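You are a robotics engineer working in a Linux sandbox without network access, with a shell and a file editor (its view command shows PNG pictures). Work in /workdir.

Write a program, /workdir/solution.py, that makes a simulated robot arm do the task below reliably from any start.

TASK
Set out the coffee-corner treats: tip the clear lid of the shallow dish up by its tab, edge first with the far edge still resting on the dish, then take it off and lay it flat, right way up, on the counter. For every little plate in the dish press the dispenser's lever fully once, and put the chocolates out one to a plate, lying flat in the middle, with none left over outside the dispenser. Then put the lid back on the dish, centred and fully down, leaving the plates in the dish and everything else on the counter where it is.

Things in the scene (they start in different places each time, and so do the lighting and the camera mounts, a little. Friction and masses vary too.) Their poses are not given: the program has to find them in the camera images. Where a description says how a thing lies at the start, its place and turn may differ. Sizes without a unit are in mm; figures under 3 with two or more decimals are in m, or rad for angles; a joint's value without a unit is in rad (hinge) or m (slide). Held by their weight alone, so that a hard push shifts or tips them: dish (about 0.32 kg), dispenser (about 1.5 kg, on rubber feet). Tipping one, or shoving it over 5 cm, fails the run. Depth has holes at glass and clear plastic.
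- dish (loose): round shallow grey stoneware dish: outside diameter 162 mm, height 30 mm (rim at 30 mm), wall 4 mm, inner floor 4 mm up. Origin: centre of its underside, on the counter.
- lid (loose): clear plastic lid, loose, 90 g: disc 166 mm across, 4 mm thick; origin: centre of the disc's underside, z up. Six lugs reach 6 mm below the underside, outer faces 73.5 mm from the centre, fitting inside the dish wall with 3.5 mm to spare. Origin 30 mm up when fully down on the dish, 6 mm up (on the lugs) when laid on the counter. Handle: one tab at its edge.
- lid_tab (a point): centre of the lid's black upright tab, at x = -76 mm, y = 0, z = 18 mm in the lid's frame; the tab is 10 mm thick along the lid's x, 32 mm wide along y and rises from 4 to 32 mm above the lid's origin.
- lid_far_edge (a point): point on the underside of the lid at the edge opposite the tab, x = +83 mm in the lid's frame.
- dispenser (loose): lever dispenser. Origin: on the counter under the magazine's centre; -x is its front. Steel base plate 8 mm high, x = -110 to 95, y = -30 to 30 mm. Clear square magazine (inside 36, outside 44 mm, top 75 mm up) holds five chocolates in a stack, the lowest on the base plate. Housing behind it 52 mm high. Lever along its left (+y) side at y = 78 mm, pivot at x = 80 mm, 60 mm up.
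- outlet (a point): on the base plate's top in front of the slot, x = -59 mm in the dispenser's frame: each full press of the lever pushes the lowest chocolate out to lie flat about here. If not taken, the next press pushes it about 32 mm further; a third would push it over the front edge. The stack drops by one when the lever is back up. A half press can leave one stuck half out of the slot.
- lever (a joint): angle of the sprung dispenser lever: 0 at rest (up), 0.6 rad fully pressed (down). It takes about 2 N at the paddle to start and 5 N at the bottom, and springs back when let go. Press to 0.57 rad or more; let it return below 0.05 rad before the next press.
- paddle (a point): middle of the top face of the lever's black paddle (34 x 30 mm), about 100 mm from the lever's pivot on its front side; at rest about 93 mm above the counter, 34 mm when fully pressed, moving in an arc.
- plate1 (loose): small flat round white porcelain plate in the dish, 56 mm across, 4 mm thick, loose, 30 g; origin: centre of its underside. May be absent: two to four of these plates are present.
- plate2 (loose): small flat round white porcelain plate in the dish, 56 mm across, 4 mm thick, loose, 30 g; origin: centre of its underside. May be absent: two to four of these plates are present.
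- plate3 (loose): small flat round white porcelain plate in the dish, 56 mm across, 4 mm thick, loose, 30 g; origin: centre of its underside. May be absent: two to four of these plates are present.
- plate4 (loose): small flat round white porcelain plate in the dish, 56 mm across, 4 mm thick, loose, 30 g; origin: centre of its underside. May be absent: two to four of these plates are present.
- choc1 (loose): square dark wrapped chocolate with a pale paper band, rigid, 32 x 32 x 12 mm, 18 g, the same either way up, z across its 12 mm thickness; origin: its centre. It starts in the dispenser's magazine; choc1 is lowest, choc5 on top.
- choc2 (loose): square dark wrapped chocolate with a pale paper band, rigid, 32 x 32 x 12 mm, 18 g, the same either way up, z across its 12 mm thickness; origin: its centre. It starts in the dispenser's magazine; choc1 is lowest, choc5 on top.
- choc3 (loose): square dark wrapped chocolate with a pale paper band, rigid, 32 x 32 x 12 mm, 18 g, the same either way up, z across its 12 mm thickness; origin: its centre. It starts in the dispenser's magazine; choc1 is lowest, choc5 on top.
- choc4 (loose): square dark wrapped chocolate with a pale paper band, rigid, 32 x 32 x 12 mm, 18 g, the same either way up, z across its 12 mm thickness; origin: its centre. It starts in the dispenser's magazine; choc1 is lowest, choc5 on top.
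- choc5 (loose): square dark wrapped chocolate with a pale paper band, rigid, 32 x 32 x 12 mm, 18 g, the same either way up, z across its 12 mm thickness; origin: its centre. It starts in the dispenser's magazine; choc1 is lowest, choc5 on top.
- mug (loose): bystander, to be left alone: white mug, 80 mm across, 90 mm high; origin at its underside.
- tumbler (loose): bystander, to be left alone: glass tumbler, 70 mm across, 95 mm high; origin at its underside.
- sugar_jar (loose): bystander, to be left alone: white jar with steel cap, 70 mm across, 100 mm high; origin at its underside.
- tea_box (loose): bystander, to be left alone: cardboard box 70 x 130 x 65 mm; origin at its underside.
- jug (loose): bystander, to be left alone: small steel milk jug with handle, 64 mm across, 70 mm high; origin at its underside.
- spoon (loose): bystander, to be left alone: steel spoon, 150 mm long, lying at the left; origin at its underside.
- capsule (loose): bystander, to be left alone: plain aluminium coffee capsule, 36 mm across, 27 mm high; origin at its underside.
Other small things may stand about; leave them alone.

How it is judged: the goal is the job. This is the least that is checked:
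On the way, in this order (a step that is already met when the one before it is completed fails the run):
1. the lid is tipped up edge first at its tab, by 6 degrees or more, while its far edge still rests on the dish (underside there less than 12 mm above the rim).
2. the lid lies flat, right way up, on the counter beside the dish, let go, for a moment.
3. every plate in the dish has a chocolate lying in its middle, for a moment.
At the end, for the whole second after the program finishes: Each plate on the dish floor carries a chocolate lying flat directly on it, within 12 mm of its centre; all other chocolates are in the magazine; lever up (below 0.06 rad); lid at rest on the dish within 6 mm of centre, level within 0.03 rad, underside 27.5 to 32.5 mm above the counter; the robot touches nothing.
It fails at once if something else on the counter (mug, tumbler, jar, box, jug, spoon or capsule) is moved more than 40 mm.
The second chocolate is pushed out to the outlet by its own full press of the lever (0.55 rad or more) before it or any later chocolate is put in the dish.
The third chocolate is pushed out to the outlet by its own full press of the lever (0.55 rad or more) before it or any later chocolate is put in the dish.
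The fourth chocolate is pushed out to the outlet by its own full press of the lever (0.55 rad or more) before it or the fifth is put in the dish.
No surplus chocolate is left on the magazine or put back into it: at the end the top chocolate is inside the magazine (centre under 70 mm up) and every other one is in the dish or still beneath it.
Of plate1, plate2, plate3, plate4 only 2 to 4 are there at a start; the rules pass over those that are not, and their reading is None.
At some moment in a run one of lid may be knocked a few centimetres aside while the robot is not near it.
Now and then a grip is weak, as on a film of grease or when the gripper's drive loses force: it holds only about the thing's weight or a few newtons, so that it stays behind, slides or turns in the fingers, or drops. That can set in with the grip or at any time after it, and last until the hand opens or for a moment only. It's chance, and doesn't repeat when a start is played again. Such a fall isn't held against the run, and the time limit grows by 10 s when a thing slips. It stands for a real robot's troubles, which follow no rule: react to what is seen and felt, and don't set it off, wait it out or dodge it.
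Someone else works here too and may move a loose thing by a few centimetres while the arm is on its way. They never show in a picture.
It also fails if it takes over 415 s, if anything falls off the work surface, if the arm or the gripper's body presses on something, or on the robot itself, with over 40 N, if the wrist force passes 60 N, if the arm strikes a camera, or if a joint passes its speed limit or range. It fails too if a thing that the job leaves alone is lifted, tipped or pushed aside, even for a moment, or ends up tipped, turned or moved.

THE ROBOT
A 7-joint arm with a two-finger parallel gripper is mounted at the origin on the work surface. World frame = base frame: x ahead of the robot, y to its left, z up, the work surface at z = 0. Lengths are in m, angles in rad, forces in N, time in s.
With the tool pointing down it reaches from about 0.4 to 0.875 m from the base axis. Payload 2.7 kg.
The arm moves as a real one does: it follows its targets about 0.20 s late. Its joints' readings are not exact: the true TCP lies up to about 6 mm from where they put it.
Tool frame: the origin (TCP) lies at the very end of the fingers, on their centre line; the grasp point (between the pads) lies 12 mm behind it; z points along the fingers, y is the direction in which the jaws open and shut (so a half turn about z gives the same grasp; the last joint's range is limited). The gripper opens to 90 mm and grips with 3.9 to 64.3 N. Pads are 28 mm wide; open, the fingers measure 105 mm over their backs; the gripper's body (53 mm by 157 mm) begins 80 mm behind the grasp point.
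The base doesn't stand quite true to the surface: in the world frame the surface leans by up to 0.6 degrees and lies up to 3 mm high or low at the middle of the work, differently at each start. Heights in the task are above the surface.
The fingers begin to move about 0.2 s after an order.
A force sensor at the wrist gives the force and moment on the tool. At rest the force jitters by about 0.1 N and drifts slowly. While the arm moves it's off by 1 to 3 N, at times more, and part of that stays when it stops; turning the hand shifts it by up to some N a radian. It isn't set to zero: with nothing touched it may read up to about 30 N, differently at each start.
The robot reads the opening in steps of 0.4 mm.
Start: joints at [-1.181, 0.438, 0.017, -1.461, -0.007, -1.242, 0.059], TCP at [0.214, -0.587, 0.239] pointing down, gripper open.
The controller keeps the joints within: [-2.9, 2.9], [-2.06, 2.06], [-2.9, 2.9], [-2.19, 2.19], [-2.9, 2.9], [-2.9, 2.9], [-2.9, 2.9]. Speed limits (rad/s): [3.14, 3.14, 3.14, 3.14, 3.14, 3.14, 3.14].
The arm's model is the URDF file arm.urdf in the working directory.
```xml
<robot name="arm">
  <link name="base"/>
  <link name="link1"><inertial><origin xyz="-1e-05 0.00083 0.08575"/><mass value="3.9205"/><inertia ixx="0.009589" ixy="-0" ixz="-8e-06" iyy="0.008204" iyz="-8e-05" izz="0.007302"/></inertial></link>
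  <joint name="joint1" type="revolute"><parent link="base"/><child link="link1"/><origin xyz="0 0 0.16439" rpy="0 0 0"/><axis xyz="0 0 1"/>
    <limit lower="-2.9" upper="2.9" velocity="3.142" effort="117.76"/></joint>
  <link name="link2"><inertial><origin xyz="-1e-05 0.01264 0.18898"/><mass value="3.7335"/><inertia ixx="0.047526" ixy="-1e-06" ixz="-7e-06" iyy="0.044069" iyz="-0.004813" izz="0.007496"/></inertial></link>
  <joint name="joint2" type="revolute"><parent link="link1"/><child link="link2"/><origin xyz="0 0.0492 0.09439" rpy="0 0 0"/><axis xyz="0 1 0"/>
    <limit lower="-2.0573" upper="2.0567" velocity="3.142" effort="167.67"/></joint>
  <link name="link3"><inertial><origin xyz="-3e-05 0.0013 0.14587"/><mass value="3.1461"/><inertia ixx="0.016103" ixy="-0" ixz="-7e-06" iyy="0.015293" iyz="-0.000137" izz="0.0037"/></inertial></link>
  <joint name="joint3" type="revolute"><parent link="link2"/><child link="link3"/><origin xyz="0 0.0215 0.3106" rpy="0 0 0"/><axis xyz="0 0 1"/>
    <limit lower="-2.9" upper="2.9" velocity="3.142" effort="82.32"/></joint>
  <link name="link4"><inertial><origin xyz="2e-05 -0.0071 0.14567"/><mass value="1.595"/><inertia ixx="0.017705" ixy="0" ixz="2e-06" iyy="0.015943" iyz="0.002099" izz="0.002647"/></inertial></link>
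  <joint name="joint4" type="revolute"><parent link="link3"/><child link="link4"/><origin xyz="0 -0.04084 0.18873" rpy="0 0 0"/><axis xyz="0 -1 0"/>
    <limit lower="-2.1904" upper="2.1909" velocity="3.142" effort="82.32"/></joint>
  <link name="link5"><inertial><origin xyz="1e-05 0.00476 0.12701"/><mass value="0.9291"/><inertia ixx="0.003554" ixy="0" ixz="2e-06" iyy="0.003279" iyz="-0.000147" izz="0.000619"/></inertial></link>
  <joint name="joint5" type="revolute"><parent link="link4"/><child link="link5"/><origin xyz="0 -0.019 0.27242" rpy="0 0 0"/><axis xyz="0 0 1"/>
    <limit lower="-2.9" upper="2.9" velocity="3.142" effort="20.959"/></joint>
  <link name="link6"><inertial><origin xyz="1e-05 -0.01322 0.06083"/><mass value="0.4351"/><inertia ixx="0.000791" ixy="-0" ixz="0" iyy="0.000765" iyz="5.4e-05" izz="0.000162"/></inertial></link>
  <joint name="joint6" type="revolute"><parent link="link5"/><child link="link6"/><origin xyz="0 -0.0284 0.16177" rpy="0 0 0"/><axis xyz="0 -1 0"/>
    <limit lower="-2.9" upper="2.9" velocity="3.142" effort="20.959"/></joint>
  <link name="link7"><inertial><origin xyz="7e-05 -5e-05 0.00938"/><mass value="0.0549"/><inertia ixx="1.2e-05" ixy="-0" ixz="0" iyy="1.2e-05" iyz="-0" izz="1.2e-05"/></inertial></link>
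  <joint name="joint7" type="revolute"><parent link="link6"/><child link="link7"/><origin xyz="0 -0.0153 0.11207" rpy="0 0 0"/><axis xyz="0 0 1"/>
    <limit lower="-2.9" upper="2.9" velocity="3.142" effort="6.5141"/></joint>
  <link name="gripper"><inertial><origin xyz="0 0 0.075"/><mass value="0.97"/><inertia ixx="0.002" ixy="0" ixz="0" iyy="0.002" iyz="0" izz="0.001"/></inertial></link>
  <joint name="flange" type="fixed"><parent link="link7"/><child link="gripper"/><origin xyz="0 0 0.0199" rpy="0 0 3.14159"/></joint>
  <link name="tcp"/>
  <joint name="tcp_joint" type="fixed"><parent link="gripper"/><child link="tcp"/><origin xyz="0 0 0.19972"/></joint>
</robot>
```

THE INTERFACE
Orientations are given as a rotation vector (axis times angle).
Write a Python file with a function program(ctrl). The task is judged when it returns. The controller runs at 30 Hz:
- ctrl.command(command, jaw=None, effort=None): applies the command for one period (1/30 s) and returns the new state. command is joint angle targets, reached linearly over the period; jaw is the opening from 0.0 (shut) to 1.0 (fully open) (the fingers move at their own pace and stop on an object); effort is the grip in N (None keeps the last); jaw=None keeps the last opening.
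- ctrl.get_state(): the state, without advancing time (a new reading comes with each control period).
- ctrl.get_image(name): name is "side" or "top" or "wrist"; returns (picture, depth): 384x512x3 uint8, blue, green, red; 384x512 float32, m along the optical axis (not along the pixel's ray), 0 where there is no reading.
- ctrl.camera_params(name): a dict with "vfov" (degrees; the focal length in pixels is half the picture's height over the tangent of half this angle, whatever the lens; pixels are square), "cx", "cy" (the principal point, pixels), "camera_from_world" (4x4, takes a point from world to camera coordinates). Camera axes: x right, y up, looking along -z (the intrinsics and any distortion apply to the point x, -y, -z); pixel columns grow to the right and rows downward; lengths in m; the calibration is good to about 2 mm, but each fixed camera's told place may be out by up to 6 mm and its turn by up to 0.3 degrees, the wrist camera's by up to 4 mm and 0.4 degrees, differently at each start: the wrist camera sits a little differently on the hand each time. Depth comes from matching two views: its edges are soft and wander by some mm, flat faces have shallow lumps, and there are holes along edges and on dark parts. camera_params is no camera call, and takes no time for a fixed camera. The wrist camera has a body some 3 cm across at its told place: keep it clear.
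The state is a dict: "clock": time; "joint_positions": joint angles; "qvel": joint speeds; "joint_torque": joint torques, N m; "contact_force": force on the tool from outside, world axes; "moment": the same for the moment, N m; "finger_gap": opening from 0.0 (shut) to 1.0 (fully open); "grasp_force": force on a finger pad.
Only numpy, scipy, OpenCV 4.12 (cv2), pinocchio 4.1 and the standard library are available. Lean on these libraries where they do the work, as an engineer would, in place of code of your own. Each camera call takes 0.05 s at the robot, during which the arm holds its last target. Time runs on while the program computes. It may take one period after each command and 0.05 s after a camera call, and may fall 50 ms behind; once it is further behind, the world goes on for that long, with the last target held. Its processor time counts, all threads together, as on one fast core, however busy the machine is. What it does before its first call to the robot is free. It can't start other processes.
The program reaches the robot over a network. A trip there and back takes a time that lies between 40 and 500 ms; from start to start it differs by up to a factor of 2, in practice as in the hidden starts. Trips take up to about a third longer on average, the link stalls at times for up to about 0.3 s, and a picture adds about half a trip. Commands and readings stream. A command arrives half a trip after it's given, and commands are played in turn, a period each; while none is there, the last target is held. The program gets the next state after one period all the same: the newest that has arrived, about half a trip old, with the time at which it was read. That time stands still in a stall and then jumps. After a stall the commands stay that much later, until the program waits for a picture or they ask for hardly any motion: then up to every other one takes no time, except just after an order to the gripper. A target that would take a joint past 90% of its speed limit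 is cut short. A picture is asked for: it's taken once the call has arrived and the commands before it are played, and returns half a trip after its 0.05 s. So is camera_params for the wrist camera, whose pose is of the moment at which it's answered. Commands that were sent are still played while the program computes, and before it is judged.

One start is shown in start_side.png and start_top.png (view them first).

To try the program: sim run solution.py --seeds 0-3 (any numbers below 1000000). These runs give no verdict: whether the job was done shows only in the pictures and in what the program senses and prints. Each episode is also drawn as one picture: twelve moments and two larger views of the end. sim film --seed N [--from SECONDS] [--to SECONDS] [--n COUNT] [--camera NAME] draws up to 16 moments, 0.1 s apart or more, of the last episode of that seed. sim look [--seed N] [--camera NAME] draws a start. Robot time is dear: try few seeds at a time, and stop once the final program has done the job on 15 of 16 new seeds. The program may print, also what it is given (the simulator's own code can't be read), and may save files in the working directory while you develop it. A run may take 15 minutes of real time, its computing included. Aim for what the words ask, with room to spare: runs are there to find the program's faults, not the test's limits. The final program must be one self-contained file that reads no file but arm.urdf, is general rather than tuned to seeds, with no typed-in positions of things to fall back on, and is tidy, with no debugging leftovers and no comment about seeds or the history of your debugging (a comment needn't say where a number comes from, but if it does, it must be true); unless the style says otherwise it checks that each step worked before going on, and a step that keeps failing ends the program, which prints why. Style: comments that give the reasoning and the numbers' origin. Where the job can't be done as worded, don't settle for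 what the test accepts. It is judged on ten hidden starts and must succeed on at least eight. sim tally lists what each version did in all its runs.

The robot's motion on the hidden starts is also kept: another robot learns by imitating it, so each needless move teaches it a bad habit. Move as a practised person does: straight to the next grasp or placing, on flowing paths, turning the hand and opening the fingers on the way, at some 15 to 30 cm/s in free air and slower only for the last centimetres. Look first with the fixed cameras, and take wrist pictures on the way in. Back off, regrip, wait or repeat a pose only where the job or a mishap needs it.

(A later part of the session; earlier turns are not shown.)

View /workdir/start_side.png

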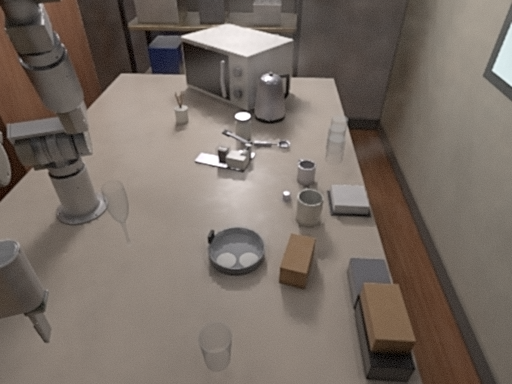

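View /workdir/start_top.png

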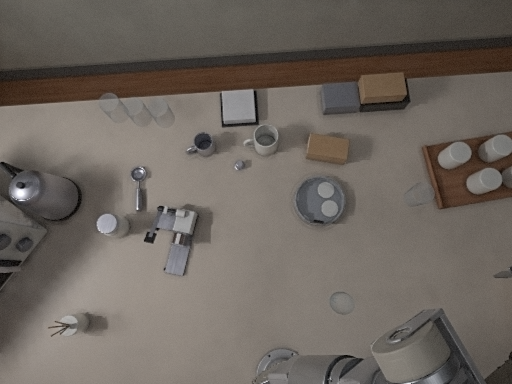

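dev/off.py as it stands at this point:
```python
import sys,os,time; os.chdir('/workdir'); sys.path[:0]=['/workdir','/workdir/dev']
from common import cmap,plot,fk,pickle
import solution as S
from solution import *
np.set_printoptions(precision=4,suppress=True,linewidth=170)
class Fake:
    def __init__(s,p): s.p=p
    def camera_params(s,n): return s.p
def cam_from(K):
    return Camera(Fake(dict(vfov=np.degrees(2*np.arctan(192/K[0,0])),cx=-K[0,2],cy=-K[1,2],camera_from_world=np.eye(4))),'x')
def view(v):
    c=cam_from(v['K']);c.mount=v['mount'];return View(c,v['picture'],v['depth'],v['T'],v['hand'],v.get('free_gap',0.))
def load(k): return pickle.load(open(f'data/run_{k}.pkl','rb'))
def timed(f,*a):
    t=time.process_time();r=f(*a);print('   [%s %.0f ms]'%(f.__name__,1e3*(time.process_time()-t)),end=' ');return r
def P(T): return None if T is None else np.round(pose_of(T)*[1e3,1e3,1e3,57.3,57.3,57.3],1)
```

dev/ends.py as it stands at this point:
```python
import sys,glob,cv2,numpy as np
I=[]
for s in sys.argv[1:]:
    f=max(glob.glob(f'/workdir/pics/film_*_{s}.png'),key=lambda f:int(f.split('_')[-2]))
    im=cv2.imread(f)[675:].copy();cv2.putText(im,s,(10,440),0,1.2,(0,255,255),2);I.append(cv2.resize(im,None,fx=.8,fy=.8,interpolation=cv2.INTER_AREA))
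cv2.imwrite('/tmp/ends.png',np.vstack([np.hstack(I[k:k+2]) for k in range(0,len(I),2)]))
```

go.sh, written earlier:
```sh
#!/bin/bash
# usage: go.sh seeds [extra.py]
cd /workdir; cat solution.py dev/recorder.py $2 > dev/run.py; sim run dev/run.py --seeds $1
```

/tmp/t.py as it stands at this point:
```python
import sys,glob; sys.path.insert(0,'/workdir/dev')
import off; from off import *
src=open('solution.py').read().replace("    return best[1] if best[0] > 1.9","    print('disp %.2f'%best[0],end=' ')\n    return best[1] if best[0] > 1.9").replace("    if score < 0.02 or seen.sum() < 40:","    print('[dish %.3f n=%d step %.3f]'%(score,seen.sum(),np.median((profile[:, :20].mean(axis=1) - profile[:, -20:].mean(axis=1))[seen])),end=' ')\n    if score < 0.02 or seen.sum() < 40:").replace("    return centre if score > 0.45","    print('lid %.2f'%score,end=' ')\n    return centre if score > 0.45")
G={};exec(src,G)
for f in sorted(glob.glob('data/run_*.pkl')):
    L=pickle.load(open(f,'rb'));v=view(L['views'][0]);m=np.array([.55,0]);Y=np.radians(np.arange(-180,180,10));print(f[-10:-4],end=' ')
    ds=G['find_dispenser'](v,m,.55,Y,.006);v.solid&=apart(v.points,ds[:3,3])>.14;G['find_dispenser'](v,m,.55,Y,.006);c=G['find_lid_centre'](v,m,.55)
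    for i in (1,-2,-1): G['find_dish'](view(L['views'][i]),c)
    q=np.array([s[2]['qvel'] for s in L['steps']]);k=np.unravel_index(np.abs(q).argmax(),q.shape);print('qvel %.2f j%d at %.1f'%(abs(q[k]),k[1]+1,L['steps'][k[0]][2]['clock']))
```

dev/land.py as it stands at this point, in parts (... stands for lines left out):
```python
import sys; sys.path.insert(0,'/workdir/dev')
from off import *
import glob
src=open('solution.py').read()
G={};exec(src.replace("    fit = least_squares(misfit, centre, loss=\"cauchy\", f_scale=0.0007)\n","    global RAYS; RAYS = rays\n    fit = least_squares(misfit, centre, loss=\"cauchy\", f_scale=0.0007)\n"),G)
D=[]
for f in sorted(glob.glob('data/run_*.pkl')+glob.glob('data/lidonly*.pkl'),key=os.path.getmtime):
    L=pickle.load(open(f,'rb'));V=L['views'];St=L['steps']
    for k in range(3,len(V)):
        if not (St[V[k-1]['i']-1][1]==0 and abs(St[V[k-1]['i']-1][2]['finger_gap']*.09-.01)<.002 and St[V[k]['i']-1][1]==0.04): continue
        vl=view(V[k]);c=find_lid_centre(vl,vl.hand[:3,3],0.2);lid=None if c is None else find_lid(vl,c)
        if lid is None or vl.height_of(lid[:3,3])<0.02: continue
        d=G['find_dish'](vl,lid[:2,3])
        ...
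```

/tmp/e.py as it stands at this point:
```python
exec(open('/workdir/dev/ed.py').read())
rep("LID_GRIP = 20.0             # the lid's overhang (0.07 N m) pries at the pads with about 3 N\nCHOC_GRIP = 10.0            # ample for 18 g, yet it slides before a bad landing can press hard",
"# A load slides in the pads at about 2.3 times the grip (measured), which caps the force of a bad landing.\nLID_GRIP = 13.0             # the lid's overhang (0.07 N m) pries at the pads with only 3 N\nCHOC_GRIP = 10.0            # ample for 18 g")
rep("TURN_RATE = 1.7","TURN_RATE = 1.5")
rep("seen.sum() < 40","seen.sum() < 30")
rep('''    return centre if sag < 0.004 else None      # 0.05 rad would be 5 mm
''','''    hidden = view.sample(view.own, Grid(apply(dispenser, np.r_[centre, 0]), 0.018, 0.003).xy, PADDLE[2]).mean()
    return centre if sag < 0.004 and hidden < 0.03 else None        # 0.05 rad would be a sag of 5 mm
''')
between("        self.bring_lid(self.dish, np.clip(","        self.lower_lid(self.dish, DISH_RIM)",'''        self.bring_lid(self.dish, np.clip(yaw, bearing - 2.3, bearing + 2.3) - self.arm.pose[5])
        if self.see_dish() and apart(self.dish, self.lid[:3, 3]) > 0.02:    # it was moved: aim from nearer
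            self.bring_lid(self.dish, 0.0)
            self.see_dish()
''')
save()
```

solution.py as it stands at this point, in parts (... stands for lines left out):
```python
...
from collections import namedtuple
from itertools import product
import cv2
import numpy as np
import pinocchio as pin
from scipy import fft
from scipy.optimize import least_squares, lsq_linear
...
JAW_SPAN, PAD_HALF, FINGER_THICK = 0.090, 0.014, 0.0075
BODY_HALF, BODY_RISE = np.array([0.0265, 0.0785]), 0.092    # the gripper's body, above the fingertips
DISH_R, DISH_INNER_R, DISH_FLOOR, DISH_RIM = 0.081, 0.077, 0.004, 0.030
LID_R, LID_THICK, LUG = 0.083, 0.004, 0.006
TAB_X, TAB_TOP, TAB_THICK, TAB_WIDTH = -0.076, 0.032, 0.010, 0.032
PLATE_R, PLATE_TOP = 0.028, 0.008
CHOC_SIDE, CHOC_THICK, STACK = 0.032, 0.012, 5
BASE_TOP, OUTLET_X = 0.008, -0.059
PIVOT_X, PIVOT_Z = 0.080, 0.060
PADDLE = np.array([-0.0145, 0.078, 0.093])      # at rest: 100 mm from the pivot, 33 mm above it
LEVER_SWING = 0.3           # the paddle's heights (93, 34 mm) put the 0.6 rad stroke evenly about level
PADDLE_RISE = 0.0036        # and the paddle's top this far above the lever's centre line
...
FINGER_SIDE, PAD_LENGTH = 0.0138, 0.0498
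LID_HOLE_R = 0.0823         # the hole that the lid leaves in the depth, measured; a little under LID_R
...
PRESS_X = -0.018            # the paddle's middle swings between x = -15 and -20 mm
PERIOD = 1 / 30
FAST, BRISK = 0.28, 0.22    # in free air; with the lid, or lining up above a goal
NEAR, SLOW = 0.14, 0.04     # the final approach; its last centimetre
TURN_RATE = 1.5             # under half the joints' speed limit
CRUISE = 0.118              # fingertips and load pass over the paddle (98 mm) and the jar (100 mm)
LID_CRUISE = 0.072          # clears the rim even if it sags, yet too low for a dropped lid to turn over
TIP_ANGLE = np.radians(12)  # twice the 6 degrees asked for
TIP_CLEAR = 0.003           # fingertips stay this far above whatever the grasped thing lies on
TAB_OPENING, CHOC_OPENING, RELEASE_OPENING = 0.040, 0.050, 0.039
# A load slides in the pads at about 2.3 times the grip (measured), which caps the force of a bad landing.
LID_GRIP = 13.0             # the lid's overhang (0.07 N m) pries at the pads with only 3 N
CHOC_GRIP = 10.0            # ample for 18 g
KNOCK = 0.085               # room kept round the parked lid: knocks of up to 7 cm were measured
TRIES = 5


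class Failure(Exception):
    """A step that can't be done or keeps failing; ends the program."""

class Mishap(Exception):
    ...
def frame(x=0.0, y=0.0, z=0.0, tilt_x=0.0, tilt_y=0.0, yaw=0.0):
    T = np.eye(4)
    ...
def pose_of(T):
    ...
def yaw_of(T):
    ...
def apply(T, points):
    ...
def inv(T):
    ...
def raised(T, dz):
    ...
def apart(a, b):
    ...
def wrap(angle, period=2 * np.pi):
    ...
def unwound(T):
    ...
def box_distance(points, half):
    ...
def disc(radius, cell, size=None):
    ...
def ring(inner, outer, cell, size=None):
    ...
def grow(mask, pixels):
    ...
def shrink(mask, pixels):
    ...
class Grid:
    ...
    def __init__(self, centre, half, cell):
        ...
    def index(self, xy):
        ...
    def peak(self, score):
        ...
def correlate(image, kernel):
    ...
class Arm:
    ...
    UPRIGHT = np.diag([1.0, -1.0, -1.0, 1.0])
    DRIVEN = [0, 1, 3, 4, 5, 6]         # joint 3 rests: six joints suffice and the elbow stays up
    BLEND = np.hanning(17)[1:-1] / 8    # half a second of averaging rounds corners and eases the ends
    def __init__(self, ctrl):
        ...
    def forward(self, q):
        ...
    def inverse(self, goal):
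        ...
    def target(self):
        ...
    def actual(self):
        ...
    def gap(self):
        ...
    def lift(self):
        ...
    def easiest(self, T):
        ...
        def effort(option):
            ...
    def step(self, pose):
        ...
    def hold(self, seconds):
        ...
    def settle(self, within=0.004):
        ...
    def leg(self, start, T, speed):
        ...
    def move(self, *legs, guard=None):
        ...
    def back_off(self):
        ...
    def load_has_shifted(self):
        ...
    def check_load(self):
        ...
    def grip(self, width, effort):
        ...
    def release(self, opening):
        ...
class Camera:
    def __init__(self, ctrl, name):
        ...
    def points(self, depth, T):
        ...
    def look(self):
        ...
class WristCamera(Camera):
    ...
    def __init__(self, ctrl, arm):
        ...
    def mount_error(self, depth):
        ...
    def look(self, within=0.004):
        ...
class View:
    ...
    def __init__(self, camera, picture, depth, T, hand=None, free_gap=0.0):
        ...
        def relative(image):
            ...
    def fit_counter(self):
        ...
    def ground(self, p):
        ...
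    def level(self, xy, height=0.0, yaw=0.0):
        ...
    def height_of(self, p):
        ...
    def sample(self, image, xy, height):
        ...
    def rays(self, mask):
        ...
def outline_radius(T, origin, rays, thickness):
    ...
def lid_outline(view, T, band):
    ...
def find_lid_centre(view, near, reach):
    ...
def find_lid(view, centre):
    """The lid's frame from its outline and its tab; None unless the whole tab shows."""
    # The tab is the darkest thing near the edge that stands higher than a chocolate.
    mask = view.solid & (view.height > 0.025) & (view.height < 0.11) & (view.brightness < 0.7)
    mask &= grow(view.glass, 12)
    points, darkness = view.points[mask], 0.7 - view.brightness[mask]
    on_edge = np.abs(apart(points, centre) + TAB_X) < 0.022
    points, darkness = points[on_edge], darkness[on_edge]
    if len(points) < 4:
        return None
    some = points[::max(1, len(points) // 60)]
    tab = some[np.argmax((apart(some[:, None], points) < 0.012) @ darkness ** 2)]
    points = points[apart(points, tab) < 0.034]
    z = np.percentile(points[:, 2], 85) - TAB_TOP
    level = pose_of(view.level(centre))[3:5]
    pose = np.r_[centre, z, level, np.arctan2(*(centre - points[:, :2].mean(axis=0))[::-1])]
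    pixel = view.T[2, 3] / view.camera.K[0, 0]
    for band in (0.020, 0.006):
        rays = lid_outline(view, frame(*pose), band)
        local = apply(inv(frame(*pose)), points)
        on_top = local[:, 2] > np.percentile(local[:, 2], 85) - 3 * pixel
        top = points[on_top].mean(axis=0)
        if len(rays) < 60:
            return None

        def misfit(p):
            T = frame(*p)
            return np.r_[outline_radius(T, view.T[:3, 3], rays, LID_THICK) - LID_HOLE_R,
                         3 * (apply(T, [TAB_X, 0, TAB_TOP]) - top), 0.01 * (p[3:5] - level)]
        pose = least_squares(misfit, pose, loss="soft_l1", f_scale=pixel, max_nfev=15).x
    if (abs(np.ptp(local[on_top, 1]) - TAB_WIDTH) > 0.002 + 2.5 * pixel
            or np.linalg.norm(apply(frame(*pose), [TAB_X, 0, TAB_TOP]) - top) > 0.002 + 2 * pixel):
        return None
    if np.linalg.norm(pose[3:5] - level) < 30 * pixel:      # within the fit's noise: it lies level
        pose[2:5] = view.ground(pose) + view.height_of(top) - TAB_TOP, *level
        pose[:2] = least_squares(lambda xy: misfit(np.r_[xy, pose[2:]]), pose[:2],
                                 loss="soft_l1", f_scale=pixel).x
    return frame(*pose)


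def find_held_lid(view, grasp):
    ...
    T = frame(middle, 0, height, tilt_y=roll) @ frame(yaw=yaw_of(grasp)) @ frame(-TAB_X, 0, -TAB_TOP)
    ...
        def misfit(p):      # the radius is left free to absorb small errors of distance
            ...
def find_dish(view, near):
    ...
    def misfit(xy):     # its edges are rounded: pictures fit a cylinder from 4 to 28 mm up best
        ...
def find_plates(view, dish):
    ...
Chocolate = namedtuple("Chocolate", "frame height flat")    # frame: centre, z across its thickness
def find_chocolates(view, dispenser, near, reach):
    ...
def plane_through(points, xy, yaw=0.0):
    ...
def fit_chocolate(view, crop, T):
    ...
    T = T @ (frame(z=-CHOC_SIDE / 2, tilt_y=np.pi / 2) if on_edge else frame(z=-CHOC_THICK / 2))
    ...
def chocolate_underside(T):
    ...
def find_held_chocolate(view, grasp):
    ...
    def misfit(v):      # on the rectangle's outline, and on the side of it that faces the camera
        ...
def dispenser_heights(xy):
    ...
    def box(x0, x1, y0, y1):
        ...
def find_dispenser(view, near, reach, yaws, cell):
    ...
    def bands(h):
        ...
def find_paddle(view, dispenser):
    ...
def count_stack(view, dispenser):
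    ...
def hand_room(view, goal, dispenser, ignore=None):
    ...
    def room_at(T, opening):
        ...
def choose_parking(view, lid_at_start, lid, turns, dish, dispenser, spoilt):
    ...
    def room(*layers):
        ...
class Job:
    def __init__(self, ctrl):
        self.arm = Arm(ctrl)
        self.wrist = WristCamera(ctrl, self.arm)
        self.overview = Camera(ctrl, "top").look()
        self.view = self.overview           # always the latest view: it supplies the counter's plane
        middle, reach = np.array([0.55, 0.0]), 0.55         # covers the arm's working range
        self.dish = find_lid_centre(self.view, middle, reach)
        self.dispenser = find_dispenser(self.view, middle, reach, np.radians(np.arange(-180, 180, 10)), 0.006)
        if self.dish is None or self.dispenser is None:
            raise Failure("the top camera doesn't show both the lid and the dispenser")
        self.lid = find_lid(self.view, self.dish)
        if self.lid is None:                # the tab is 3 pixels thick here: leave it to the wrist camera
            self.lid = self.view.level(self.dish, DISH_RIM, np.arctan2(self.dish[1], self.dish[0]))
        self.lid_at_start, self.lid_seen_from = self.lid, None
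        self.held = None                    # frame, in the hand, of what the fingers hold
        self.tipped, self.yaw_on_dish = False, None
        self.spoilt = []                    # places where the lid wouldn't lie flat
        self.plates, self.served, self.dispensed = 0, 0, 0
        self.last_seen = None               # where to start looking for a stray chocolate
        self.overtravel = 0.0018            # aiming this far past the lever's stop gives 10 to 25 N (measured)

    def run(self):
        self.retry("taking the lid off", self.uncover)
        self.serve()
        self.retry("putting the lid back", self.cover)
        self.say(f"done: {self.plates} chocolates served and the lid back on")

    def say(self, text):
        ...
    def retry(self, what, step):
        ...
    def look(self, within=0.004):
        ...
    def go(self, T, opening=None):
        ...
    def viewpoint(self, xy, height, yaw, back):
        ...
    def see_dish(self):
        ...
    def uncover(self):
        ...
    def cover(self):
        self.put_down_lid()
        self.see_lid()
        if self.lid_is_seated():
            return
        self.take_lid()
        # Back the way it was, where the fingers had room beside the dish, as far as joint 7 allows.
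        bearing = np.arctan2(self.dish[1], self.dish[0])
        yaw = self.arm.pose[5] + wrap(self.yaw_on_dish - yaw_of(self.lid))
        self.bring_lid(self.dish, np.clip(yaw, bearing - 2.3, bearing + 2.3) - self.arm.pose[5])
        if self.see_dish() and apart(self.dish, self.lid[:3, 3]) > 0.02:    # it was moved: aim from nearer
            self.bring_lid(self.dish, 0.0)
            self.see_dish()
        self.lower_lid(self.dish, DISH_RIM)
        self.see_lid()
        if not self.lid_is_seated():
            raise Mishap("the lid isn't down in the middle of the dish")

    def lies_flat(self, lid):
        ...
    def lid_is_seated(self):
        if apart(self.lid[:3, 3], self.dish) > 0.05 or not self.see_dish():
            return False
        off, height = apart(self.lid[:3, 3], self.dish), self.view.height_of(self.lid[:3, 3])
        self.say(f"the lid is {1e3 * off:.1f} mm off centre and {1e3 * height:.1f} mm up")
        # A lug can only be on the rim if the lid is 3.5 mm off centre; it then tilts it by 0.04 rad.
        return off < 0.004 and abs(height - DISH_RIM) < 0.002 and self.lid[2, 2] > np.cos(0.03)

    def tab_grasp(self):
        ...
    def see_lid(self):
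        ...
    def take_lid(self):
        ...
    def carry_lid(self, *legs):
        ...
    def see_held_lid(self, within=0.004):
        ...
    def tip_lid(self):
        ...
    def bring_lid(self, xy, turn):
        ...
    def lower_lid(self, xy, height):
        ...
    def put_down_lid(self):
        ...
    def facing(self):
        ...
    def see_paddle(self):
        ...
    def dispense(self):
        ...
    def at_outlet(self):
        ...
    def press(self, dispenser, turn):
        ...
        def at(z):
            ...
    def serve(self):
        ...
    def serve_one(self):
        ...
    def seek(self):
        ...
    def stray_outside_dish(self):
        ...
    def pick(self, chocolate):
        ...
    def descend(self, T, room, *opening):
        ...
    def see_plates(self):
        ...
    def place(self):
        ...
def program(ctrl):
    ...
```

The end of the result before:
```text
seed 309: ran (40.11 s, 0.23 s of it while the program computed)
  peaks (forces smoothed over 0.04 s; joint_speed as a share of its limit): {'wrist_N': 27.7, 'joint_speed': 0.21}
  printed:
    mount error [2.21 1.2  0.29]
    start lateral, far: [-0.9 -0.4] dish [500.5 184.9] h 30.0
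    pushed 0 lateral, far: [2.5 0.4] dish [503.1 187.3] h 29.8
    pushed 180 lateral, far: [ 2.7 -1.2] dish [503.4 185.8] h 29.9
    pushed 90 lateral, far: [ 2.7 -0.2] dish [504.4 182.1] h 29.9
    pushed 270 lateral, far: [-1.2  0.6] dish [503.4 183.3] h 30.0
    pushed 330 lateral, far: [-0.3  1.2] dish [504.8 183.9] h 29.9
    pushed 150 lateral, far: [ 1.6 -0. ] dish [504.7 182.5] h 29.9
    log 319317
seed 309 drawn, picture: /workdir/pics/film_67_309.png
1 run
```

```bash
cd /workdir && cat > dev/tilt.py <<'E'
import sys; sys.path.insert(0,'/workdir/dev')
from off import *
import glob
src=open('solution.py').read()
import re
G={};exec(re.sub(r"< \d+ \* pixel:","< 0:",src),G);H={};exec(re.sub(r"< \d+ \* pixel:","< 1:",src),H)
for f in (sys.argv[1:] or sorted(glob.glob('data/run_*.pkl')+glob.glob('data/lidonly*.pkl'),key=os.path.getmtime)):
    L=pickle.load(open(f,'rb'));V=L['views'];St=L['steps']
    for k in range(1,len(V)):
        if St[V[k]['i']-1][1]!=0.04 or V[k]['hand'][2,3]<0.08: continue
        v=view(V[k]);c=find_lid_centre(v,v.hand[:3,3],0.2);lid=None if c is None else G['find_lid'](v,c)
        if lid is None or v.height_of(lid[:3,3])<0.02: continue
        d=find_dish(v,lid[:2,3])
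        if d is None or apart(d,lid[:3,3])>0.012: continue
        lv=H['find_lid'](v,c);A=v.hand[:2,:2]*[1,np.sign(lid[:2,0]@v.hand[:2,1])]
        print(f[-10:-4],k,'high side',np.round(-1e3*(lid[:2,2]-v.level(d)[:2,2])@A),'h %.1f'%(1e3*v.height_of(lid[:3,3])),'off',np.round(1e3*(lid[:2,3]-d)@A,1),'| as level: h %.1f'%(1e3*v.height_of(lv[:3,3])),np.round(1e3*(lv[:2,3]-d)@A,1),'px %.2f'%(1e3*v.T[2,3]/v.camera.K[0,0]))
E
python3 dev/tilt.py
```

```text
318917 1 high side [-12.  -2.] h 29.3 off [0.9 1.7] | as level: h 29.6 [0.6 1.5] px 1.05
318917 16 high side [-6. -1.] h 29.5 off [ 1.2 -1.2] | as level: h 29.4 [ 1.1 -1.3] px 1.04
309423 1 high side [-3.  1.] h 29.7 off [0.3 1. ] | as level: h 29.7 [0.3 1. ] px 1.05
309423 20 high side [-2.  1.] h 29.8 off [1.  0.3] | as level: h 29.8 [1.  0.3] px 1.03
310059 1 high side [-4. -0.] h 29.7 off [1.5 0.1] | as level: h 29.6 [1.5 0.1] px 1.04
310059 18 high side [-4.  4.] h 29.7 off [0.7 1.5] | as level: h 29.6 [0.6 1.6] px 1.05
310437 1 high side [-1.  1.] h 30.0 off [-0.2 -1. ] | as level: h 29.9 [-0.2 -0.9] px 1.02
310437 20 high side [-3.  0.] h 30.0 off [-0.2  0.9] | as level: h 29.8 [-0.3  1. ] px 1.03
293770 1 high side [ 3. -2.] h 29.4 off [0.6 0.2] | as level: h 29.6 [0.7 0.1] px 1.02
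293770 22 high side [-73.  -4.] h 33.4 off [-7.4 -0.3] | as level: h 33.7 [-9.  -0.7] px 1.02
293770 23 high side [-65.  -3.] h 33.5 off [-7.6 -0.7] | as level: h 33.6 [-9.  -0.8] px 1.04
293770 25 high side [-1. -2.] h 29.4 off [-1.3 -0.3] | as level: h 29.5 [-1.3 -0.4] px 1.02
335869 1 high side [-4.  5.] h 30.3 off [-0.1  0.6] | as level: h 29.9 [-0.2  0.9] px 1.03
335869 22 high side [-2.  3.] h 30.3 off [-0.7 -0.3] | as level: h 29.9 [-0.7 -0. ] px 1.03
312308 1 high side [-4.  2.] h 29.9 off [-0.2  1. ] | as level: h 29.6 [-0.3  1.2] px 0.99
312308 20 high side [-3.  4.] h 30.1 off [-1.5  0.6] | as level: h 29.7 [-1.6  0.8] px 1.02
319809 1 high side [-1.  1.] h 30.0 off [ 0.1 -0.7] | as level: h 29.7 [ 0.1 -0.6] px 1.05
346453 1 high side [0. 3.] h 30.0 off [1.2 1.8] | as level: h 29.9 [1.2 1.9] px 1.03
346453 18 high side [-4.  1.] h 30.0 off [-1.1  0.2] | as level: h 29.8 [-1.2  0.3] px 1.04
303391 1 high side [-4.  3.] h 30.1 off [ 0.1 -0.6] | as level: h 29.6 [ 0.  -0.3] px 1.02
303391 19 high side [-3.  1.] h 30.1 off [-0.4 -0.4] | as level: h 29.7 [-0.5 -0.2] px 1.02
311715 1 high side [-5.  0.] h 30.0 off [0.8 0.3] | as level: h 29.9 [0.7 0.4] px 1.00
311715 24 high side [2. 2.] h 30.2 off [-0.3  0.4] | as level: h 29.8 [-0.3  0.6] px 1.03
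311879 1 high side [-5. -1.] h 29.9 off [ 0.6 -0.6] | as level: h 29.6 [ 0.5 -0.5] px 1.03
311879 14 high side [-0.  3.] h 30.0 off [-0.2  0.6] | as level: h 29.7 [-0.2  0.8] px 1.04
340378 1 high side [-2.  5.] h 30.7 off [-0.9 -0.4] | as level: h 29.9 [-0.9  0.2] px 1.02
340378 15 high side [-4.  4.] h 30.6 off [-0.8 -0.2] | as level: h 29.9 [-0.9  0.3] px 1.02
301362 1 high side [-3.  8.] h 30.9 off [-0.1 -1.9] | as level: h 30.0 [-0.2 -1.4] px 1.02
301362 3 high side [-5.  7.] h 30.9 off [0.5 0.2] | as level: h 30.0 [0.4 0.7] px 1.01
301362 16 high side [-2.  8.] h 30.8 off [ 1.2 -0.4] | as level: h 30.0 [1.2 0.1] px 1.01
310600 1 high side [-6.  5.] h 30.4 off [ 1.1 -0.9] | as level: h 29.9 [ 1.  -0.6] px 1.04
310600 3 high side [-39.  -6.] h 33.1 off [-3.4 -2.8] | as level: h 35.5 [-3.2 -3. ] px 1.03
310600 19 high side [-6.  2.] h 30.4 off [-0.8 -0. ] | as level: h 29.9 [-0.9  0.2] px 1.03
313512 1 high side [-3.  6.] h 30.5 off [ 0.8 -1.2] | as level: h 29.8 [ 0.7 -0.8] px 1.02
347619 1 high side [-6. 10.] h 31.3 off [-1.  -0.4] | as level: h 30.2 [-1.1  0.4] px 1.02
347619 5 high side [-7.  6.] h 31.6 off [-0.3  0.1] | as level: h 30.3 [-0.4  0.9] px 1.03
312215 1 high side [1. 7.] h 31.0 off [1.  0.5] | as level: h 30.0 [1.  1.1] px 1.02
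319317 1 high side [11. -9.] h 31.0 off [ 1.  -1.6] | as level: h 29.9 [ 1.2 -1.5] px 1.03
319317 7 high side [-5.  3.] h 30.4 off [-1.1 -0.5] | as level: h 30.0 [-1.2 -0.2] px 1.03
319317 1 high side [11. -9.] h 31.0 off [ 1.  -1.6] | as level: h 29.9 [ 1.2 -1.5] px 1.03
319317 17 high side [2. 2.] h 30.5 off [-2.  -1.1] | as level: h 29.9 [-2.  -0.9] px 1.03
319317 1 high side [-0.  2.] h 30.5 off [ 1.3 -2.2] | as level: h 30.0 [ 1.3 -2. ] px 1.03
319317 2 high side [1. 5.] h 30.4 off [2.5 0.1] | as level: h 29.8 [2.5 0.4] px 1.02
319317 3 high side [-14.   6.] h 30.3 off [ 3.  -1.5] | as level: h 29.9 [ 2.7 -1.2] px 1.02
319317 4 high side [-2.  5.] h 30.4 off [ 2.8 -0.5] | as level: h 29.9 [ 2.7 -0.2] px 1.02
319317 5 high side [-2.  4.] h 30.4 off [-1.1  0.3] | as level: h 30.0 [-1.1  0.6] px 1.02
319317 6 high side [-3.  5.] h 30.3 off [-0.2  1. ] | as level: h 29.9 [-0.3  1.3] px 1.02
319317 7 high side [-1.  5.] h 30.4 off [ 1.6 -0.3] | as level: h 29.9 [1.5 0. ] px 1.02
```

```bash
cd /workdir && python3 - <<'E'
exec(open('/workdir/dev/ed.py').read())
rep("< 30 * pixel:      # within","< 20 * pixel:      # within")
rep('''        self.lower_lid(self.dish, DISH_RIM)
        self.see_lid()
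        if not self.lid_is_seated():
            raise Mishap("the lid isn't down in the middle of the dish")
''','''        self.lower_lid(self.dish + LANDING_TRIM * self.arm.target[:2, 0] + self.nudge, DISH_RIM)
        self.see_lid()
        if not self.lid_is_seated():
            # A lug on the rim holds up the side that was too far out: aim away from it next time.
            lid = inv(self.view.level(self.dish)) @ self.lid
            if apart(lid[:3, 3], [0, 0]) < 0.008:
                self.nudge += np.clip(0.3 * (LID_R * lid[:2, 2] - lid[:2, 3]), -0.002, 0.002)
            raise Mishap("the lid isn't down in the middle of the dish")
''')
rep('''        self.say(f"the lid is {1e3 * off:.1f} mm off centre and {1e3 * height:.1f} mm up")
        # A lug can only be on the rim if the lid is 3.5 mm off centre; it then tilts it by 0.04 rad.
        return off < 0.004 and abs(height - DISH_RIM) < 0.002 and self.lid[2, 2] > np.cos(0.03)
''','''        tilt = np.linalg.norm(self.lid[:2, 2] - self.view.level(self.dish)[:2, 2])
        self.say(f"the lid is {1e3 * off:.1f} mm off centre, {1e3 * height:.1f} mm up, tilted {tilt:.2f} rad")
        # A lug on the rim would tilt it by 0.04 rad or more and raise its middle by 3 mm.
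        return off < 0.0035 and abs(height - DISH_RIM) < 0.002 and tilt < 0.02
''')
rep('''        self.plates, self.served, self.dispensed = 0, 0, 0
''','''        self.nudge = np.zeros(2)            # correction to the lid's aim, learnt from landings that missed
        self.plates, self.served, self.dispensed = 0, 0, 0
''')
rep('''KNOCK = 0.085''','''# The corners of the lid's lugs clear the dish by only 2 mm, so even a small bias matters.
LANDING_TRIM = 0.001        # measured: aimed with part of the dish hidden, it lands this far to that side
KNOCK = 0.085''')
save()
E
cat > dev/miss.py <<'E'

def _run(self):
    self.see_lid(); self.see_dish(); self.yaw_on_dish = yaw_of(self.lid)
    seated = self.lid_is_seated
    for lat, far in OFFS:
        print("forced aim error lateral, far", lat, far)
        s = np.sign(self.lid[:2, 0] @ self.arm.target[:2, 1]); self.nudge = 1e-3 * self.arm.target[:2, :2] @ [lat, s * far]
        def once():
            self.lid_is_seated = seated; return False
        self.lid_is_seated = once
        self.retry("putting the lid back", self.cover)
        o = (self.lid[:2, 3] - self.dish) @ self.view.hand[:2, :2]
        print("   nudge", np.round(1e3 * self.nudge @ self.view.hand[:2, :2] * [1, s], 1), "off", np.round(1e3 * o * [1, s], 1))
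Job.run = _run
OFFS = [(0, 0), (0, 3.5), (-3.5, 0), (3.5, 0), (0, -3.5), (0, 0)]
E
dev/go.sh 309,201 dev/miss.py
```

```text
seed 309: ran (73.55 s, 0.53 s of it while the program computed)
  peaks (forces smoothed over 0.04 s; joint_speed as a share of its limit): {'wrist_N': 17.5, 'joint_speed': 0.21}
  printed:
    mount error [2.21 1.2  0.29]
    forced aim error lateral, far 0 0
      12.1 s  the lid is 1.5 mm off centre, 29.9 mm up, tilted 0.00 rad
       nudge [0. 0.] off [1. 1.]
    forced aim error lateral, far 0 3.5
      18.7 s  the lid is 4.2 mm off centre, 34.4 mm up, tilted 0.04 rad
      18.7 s  putting the lid back: the lid isn't down in the middle of the dish
      18.7 s  the lid is 4.1 mm off centre, 34.4 mm up, tilted 0.04 rad
      25.4 s  the lid is 2.5 mm off centre, 33.8 mm up, tilted 0.05 rad
      25.4 s  putting the lid back: the lid isn't down in the middle of the dish
      25.4 s  the lid is 2.5 mm off centre, 33.8 mm up, tilted 0.05 rad
      32.0 s  the lid is 0.5 mm off centre, 30.0 mm up, tilted 0.00 rad
       nudge [ 0.3 -0.4] off [ 0.3 -0.4]
    forced aim error lateral, far -3.5 0
      38.7 s  the lid is 3.2 mm off centre, 33.7 mm up, tilted 0.06 rad
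      38.7 s  putting the lid back: the lid isn't down in the middle of the dish
      38.7 s  the lid is 3.2 mm off centre, 33.7 mm up, tilted 0.06 rad
      45.3 s  the lid is 1.3 mm off centre, 29.9 mm up, tilted 0.00 rad
       nudge [-1.6 -0.7] off [-1.2  0.4]
    forced aim error lateral, far 3.5 0
      52.0 s  the lid is 4.5 mm off centre, 34.0 mm up, tilted 0.05 rad
      52.0 s  putting the lid back: the lid isn't down in the middle of the dish
      52.0 s  the lid is 4.5 mm off centre, 34.0 mm up, tilted 0.05 rad
      58.7 s  the lid is 2.2 mm off centre, 29.9 mm up, tilted 0.00 rad
       nudge [ 1.3 -1. ] off [ 2.2 -0.4]
    forced aim error lateral, far 0 -3.5
      65.4 s  the lid is 1.9 mm off centre, 29.9 mm up, tilted 0.00 rad
       nudge [-0.  -3.5] off [-1.7 -1. ]
    forced aim error lateral, far 0 0
      72.0 s  the lid is 1.3 mm off centre, 29.9 mm up, tilted 0.00 rad
       nudge [0. 0.] off [0.5 1.2]
    log 319317
seed 201: ran (81.04 s, 0.62 s of it while the program computed)
  peaks (forces smoothed over 0.04 s; joint_speed as a share of its limit): {'wrist_N': 13.81, 'joint_speed': 0.2}
  printed:
    mount error [-0.69  0.94 -0.88]
    forced aim error lateral, far 0 0
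      11.6 s  the lid is 1.5 mm off centre, 30.3 mm up, tilted 0.02 rad
      11.6 s  putting the lid back: the lid isn't down in the middle of the dish
      11.6 s  the lid is 1.5 mm off centre, 30.3 mm up, tilted 0.02 rad
      17.8 s  the lid is 0.7 mm off centre, 30.0 mm up, tilted 0.00 rad
       nudge [ 0.  -0.2] off [-0.4  0.5]
    forced aim error lateral, far 0 3.5
      24.0 s  the lid is 4.5 mm off centre, 34.0 mm up, tilted 0.05 rad
      24.0 s  putting the lid back: the lid isn't down in the middle of the dish
      24.0 s  the lid is 4.6 mm off centre, 34.0 mm up, tilted 0.05 rad
      30.2 s  the lid is 2.5 mm off centre, 34.0 mm up, tilted 0.04 rad
      30.2 s  putting the lid back: the lid isn't down in the middle of the dish
      30.2 s  the lid is 2.5 mm off centre, 34.0 mm up, tilted 0.04 rad
      36.4 s  the lid is 1.3 mm off centre, 30.2 mm up, tilted 0.02 rad
      36.4 s  putting the lid back: the lid isn't down in the middle of the dish
      36.4 s  the lid is 1.3 mm off centre, 30.2 mm up, tilted 0.02 rad
      42.6 s  the lid is 1.4 mm off centre, 30.0 mm up, tilted 0.00 rad
       nudge [-0.7 -0.6] off [-1.3  0.2]
    forced aim error lateral, far -3.5 0
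      48.7 s  the lid is 2.8 mm off centre, 33.7 mm up, tilted 0.05 rad
      48.7 s  putting the lid back: the lid isn't down in the middle of the dish
      48.7 s  the lid is 2.8 mm off centre, 33.7 mm up, tilted 0.05 rad
      54.9 s  the lid is 1.6 mm off centre, 30.0 mm up, tilted 0.00 rad
       nudge [-1.7 -0.8] off [-1.5 -0.5]
    forced aim error lateral, far 3.5 0
      61.1 s  the lid is 5.1 mm off centre, 34.2 mm up, tilted 0.04 rad
      61.1 s  putting the lid back: the lid isn't down in the middle of the dish
      61.1 s  the lid is 5.1 mm off centre, 34.2 mm up, tilted 0.04 rad
      67.3 s  the lid is 1.4 mm off centre, 30.0 mm up, tilted 0.00 rad
       nudge [ 1.1 -1. ] off [1.3 0.5]
    forced aim error lateral, far 0 -3.5
      73.4 s  the lid is 2.3 mm off centre, 29.9 mm up, tilted 0.00 rad
       nudge [ 0.  -3.5] off [ 0.7 -2.2]
    forced aim error lateral, far 0 0
      79.6 s  the lid is 0.6 mm off centre, 30.0 mm up, tilted 0.00 rad
       nudge [ 0. -0.] off [0.5 0.3]
    log 316504
    weak readings [(32.1, 9.8, 9.9), (32.2, 5.2, 9.9), (32.2, 4.0, 9.9), (32.2, 3.8, 9.9), (32.3, 3.7, 9.9), (32.3, 3.7, 9.9), (32.3, 3.7, 9.9), (32.4, 3.7, 9.9), (32.4, 3.7, 9.9), (32.4, 3.7, 9.9), (32.5, 3.7, 9.9), (32.5, 3.7, 9.9), (32.5, 3.7, 9.9)]
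seed 201 drawn, picture: /workdir/pics/film_69_201.png
seed 309 drawn, picture: /workdir/pics/film_69_309.png
2 run
```

```bash
cd /workdir && python3 - <<'E'
exec(open('/workdir/dev/ed.py').read())
rep("and tilt < 0.02\n","and tilt < 0.03\n")
rep('''LANDING_TRIM = 0.001        # measured: aimed with part of the dish hidden, it lands this far to that side
''','''LANDING_TRIM = 0.001        # measured: the lid tends to land this far from the camera and from the tab
''')
rep("LANDING_TRIM = 0.001        # measured: the lid tends to land this far from the camera and from the tab","LANDING_TRIM = 0.001        # measured: it lands this much too far from both the camera and the tab")
rep('''        self.lower_lid(self.dish + LANDING_TRIM * self.arm.target[:2, 0] + self.nudge, DISH_RIM)
''','''        trim = LANDING_TRIM * (self.arm.target[:2, 0] - self.lid[:2, 0])
        self.lower_lid(self.dish + trim + self.nudge, DISH_RIM)
''')
save()
E
python3 dev/tilt.py data/run_316504.pkl data/run_319317.pkl; sed -n '/    def cover/,/    def tab_grasp/p' solution.py; sed -n 42,62p solution.py; awk 'length>112 {print FILENAME": "FNR": "length}' solution.py
```

```text
316504 1 high side [-15.   7.] h 30.3 off [0.8 0.6] | as level: h 29.9 [0.5 1. ] px 1.03
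316504 3 high side [-19.   7.] h 30.3 off [ 1.4 -0.3] | as level: h 29.9 [1.  0.1] px 1.03
316504 5 high side [-2.  4.] h 30.6 off [-0.3  0.2] | as level: h 30.0 [-0.3  0.6] px 1.03
316504 7 high side [ 1. 47.] h 34.0 off [0.7 4.5] | as level: h 30.2 [0.6 8.2] px 1.03
316504 9 high side [19. 30.] h 34.0 off [1.  2.3] | as level: h 30.4 [1.5 5.3] px 1.03
316504 11 high side [-20.   7.] h 30.2 off [1.  0.8] | as level: h 30.0 [0.5 1.1] px 1.03
316504 13 high side [13.  4.] h 30.9 off [-1.6 -0.3] | as level: h 30.0 [-1.3  0.2] px 1.03
316504 15 high side [-44.  21.] h 33.7 off [-2.7  0.8] | as level: h 32.0 [-3.8  2.2] px 1.03
316504 17 high side [-4.  5.] h 30.5 off [-1.4 -0.9] | as level: h 30.0 [-1.5 -0.6] px 1.03
316504 19 high side [36. 19.] h 34.2 off [4.9 1.6] | as level: h 31.9 [5.7 3.4] px 1.03
316504 21 high side [-5.  6.] h 30.4 off [1.4 0.2] | as level: h 30.0 [1.3 0.5] px 1.03
316504 23 high side [-5.  6.] h 30.4 off [ 0.8 -2.5] | as level: h 29.9 [ 0.7 -2.1] px 1.03
316504 25 high side [-5.  3.] h 30.4 off [ 0.7 -0. ] | as level: h 30.0 [0.6 0.3] px 1.03
319317 1 high side [-4.  3.] h 30.5 off [ 1.4 -2.2] | as level: h 29.9 [ 1.3 -1.9] px 1.03
319317 3 high side [-1.  4.] h 30.4 off [1.  0.8] | as level: h 29.9 [1. 1.] px 1.03
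319317 5 high side [11. 35.] h 34.4 off [-1.5  3.9] | as level: h 30.2 [-1.3  7.2] px 1.03
319317 7 high side [-6. 45.] h 33.8 off [0.8 2.3] | as level: h 30.3 [0.6 5.6] px 1.03
319317 9 high side [-4.  2.] h 30.4 off [ 0.5 -0.6] | as level: h 30.0 [ 0.4 -0.4] px 1.03
319317 11 high side [-57.  26.] h 33.7 off [-3.1  0.8] | as level: h 31.8 [-4.5  2.3] px 1.03
319317 13 high side [-2.  6.] h 30.4 off [-1.2  0.1] | as level: h 29.9 [-1.2  0.4] px 1.03
319317 15 high side [39. 26.] h 34.0 off [4.4 1. ] | as level: h 31.8 [5.2 2.8] px 1.03
319317 17 high side [-2.  5.] h 30.4 off [ 2.2 -0.7] | as level: h 29.9 [ 2.2 -0.4] px 1.03
319317 19 high side [-2.  5.] h 30.4 off [-0.2 -2.4] | as level: h 29.9 [-0.2 -2. ] px 1.03
319317 21 high side [-4.  5.] h 30.3 off [0.6 0.9] | as level: h 29.9 [0.5 1.2] px 1.03
    def cover(self):
        self.put_down_lid()
        self.see_lid()
        if self.lid_is_seated():
            return
        self.take_lid()
        # Back the way it was, where the fingers had room beside the dish, as far as joint 7 allows.
        bearing = np.arctan2(self.dish[1], self.dish[0])
        yaw = self.arm.pose[5] + wrap(self.yaw_on_dish - yaw_of(self.lid))
        self.bring_lid(self.dish, np.clip(yaw, bearing - 2.3, bearing + 2.3) - self.arm.pose[5])
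        if self.see_dish() and apart(self.dish, self.lid[:3, 3]) > 0.02:    # it was moved: aim from nearer
            self.bring_lid(self.dish, 0.0)
            self.see_dish()
        trim = LANDING_TRIM * (self.arm.target[:2, 0] - self.lid[:2, 0])
        self.lower_lid(self.dish + trim + self.nudge, DISH_RIM)
        self.see_lid()
        if not self.lid_is_seated():
            # A lug on the rim holds up the side that was too far out: aim away from it next time.
            lid = inv(self.view.level(self.dish)) @ self.lid
            if apart(lid[:3, 3], [0, 0]) < 0.008:
                self.nudge += np.clip(0.3 * (LID_R * lid[:2, 2] - lid[:2, 3]), -0.002, 0.002)
            raise Mishap("the lid isn't down in the middle of the dish")

    def lies_flat(self, lid):
        return lid[2, 2] > np.cos(0.05) and abs(self.view.height_of(lid[:3, 3]) - LUG) < 0.004

    def lid_is_seated(self):
        if apart(self.lid[:3, 3], self.dish) > 0.05 or not self.see_dish():
            return False
        off, height = apart(self.lid[:3, 3], self.dish), self.view.height_of(self.lid[:3, 3])
        tilt = np.linalg.norm(self.lid[:2, 2] - self.view.level(self.dish)[:2, 2])
        self.say(f"the lid is {1e3 * off:.1f} mm off centre, {1e3 * height:.1f} mm up, tilted {tilt:.2f} rad")
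        # A lug on the rim would tilt it by 0.04 rad or more and raise its middle by 3 mm.
        return off < 0.0035 and abs(height - DISH_RIM) < 0.002 and tilt < 0.03

    def tab_grasp(self):
# Motion.
PRESS_X = -0.018            # the paddle's middle swings between x = -15 and -20 mm
PERIOD = 1 / 30
FAST, BRISK = 0.28, 0.22    # in free air; with the lid, or lining up above a goal
NEAR, SLOW = 0.14, 0.04     # the final approach; its last centimetre
TURN_RATE = 1.5             # under half the joints' speed limit
CRUISE = 0.118              # fingertips and load pass over the paddle (98 mm) and the jar (100 mm)
LID_CRUISE = 0.072          # clears the rim even if it sags, yet too low for a dropped lid to turn over
TIP_ANGLE = np.radians(12)  # twice the 6 degrees asked for
TIP_CLEAR = 0.003           # fingertips stay this far above whatever the grasped thing lies on
TAB_OPENING, CHOC_OPENING, RELEASE_OPENING = 0.040, 0.050, 0.039
# A load slides in the pads at about 2.3 times the grip (measured), which caps the force of a bad landing.
LID_GRIP = 13.0             # the lid's overhang (0.07 N m) pries at the pads with only 3 N
CHOC_GRIP = 10.0            # ample for 18 g
# The corners of the lid's lugs clear the dish by only 2 mm, so even a small bias matters.
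LANDING_TRIM = 0.001        # measured: it lands this much too far from both the camera and the tab
KNOCK = 0.085               # room kept round the parked lid: knocks of up to 7 cm were measured
TRIES = 5


class Failure(Exception):
```

```bash
cd /workdir && sed -i "s/^# The corners of the lid's lugs clear the dish by only 2 mm, so even a small bias matters./# The corners of the lid's lugs clear the dish by little more than 2 mm, so even a small bias matters./" solution.py && md5sum solution.py && sim run solution.py --seeds 309,400-402 && python3 dev/ends.py 309 400 401 402; sim tally | grep "as it stands"
```

View /tmp/ends.png

```text
f17f496a10fff75e99a3a94e50b9e1f7  solution.py
seed 309: ran (69.98 s, 0.42 s of it while the program computed)
  peaks (forces smoothed over 0.04 s; joint_speed as a share of its limit): {'wrist_N': 20.62, 'joint_speed': 0.62}; upsets: ['lid knocked at 19.5 s']
  printed:
       9.5 s  the lid is tipped by 12.3 degrees, its far edge -1.9 mm from the rim's height
      14.3 s  the lid lies on the counter
      18.6 s  the lever is at its stop, with 13.0 N
      32.9 s  the lever is at its stop, with 13.0 N
      47.4 s  the lever is at its stop, with 12.1 N
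      68.5 s  the lid is 1.4 mm off centre, 30.0 mm up, tilted 0.00 rad
      68.5 s  done: 3 chocolates served and the lid back on
seed 400: ran (69.02 s, 0.47 s of it while the program computed)
  peaks (forces smoothed over 0.04 s; joint_speed as a share of its limit): {'wrist_N': 12.99, 'joint_speed': 0.45}; upsets: ['lid knocked at 31.0 s']
  printed:
       7.7 s  the lid is tipped by 12.4 degrees, its far edge -2.0 mm from the rim's height
      12.4 s  the lid lies on the counter
      17.3 s  the lever is at its stop, with 10.5 N
      32.4 s  the lever is at its stop, with 10.1 N
      47.1 s  the lever is at its stop, with 10.0 N
      67.6 s  the lid is 1.0 mm off centre, 29.8 mm up, tilted 0.00 rad
      67.6 s  done: 3 chocolates served and the lid back on
seed 401: ran (71.43 s, 0.55 s of it while the program computed)
  peaks (forces smoothed over 0.04 s; joint_speed as a share of its limit): {'wrist_N': 19.41, 'joint_speed': 0.54}
  printed:
       9.8 s  the lid is tipped by 12.5 degrees, its far edge -1.4 mm from the rim's height
      14.8 s  the lid lies on the counter
      20.3 s  the lever is at its stop, with 11.6 N
      34.6 s  the lever is at its stop, with 12.5 N
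      48.8 s  the lever is at its stop, with 12.2 N
      70.0 s  the lid is 0.2 mm off centre, 29.8 mm up, tilted 0.00 rad
      70.0 s  done: 3 chocolates served and the lid back on
seed 402: ran (68.76 s, 0.44 s of it while the program computed)
  peaks (forces smoothed over 0.04 s; joint_speed as a share of its limit): {'wrist_N': 19.76, 'joint_speed': 0.34}
  printed:
       8.0 s  the lid is tipped by 12.2 degrees, its far edge -1.5 mm from the rim's height
      12.8 s  the lid lies on the counter
      17.7 s  the lever is at its stop, with 12.3 N
      32.0 s  the lever is at its stop, with 12.3 N
      46.6 s  the lever is at its stop, with 12.6 N
      67.3 s  the lid is 0.5 mm off centre, 30.1 mm up, tilted 0.00 rad
      67.3 s  done: 3 chocolates served and the lid back on
seed 309 drawn, picture: /workdir/pics/film_73_309.png
seed 400 drawn, picture: /workdir/pics/film_73_400.png
seed 401 drawn, picture: /workdir/pics/film_73_401.png
seed 402 drawn, picture: /workdir/pics/film_73_402.png
4 run
version 24, solution.py as it stands: 4 runs, on seeds 309,400-402; peak wrist force 21 N, highest fall 2 mm, largest shift of a thing to be left alone 0 mm
```

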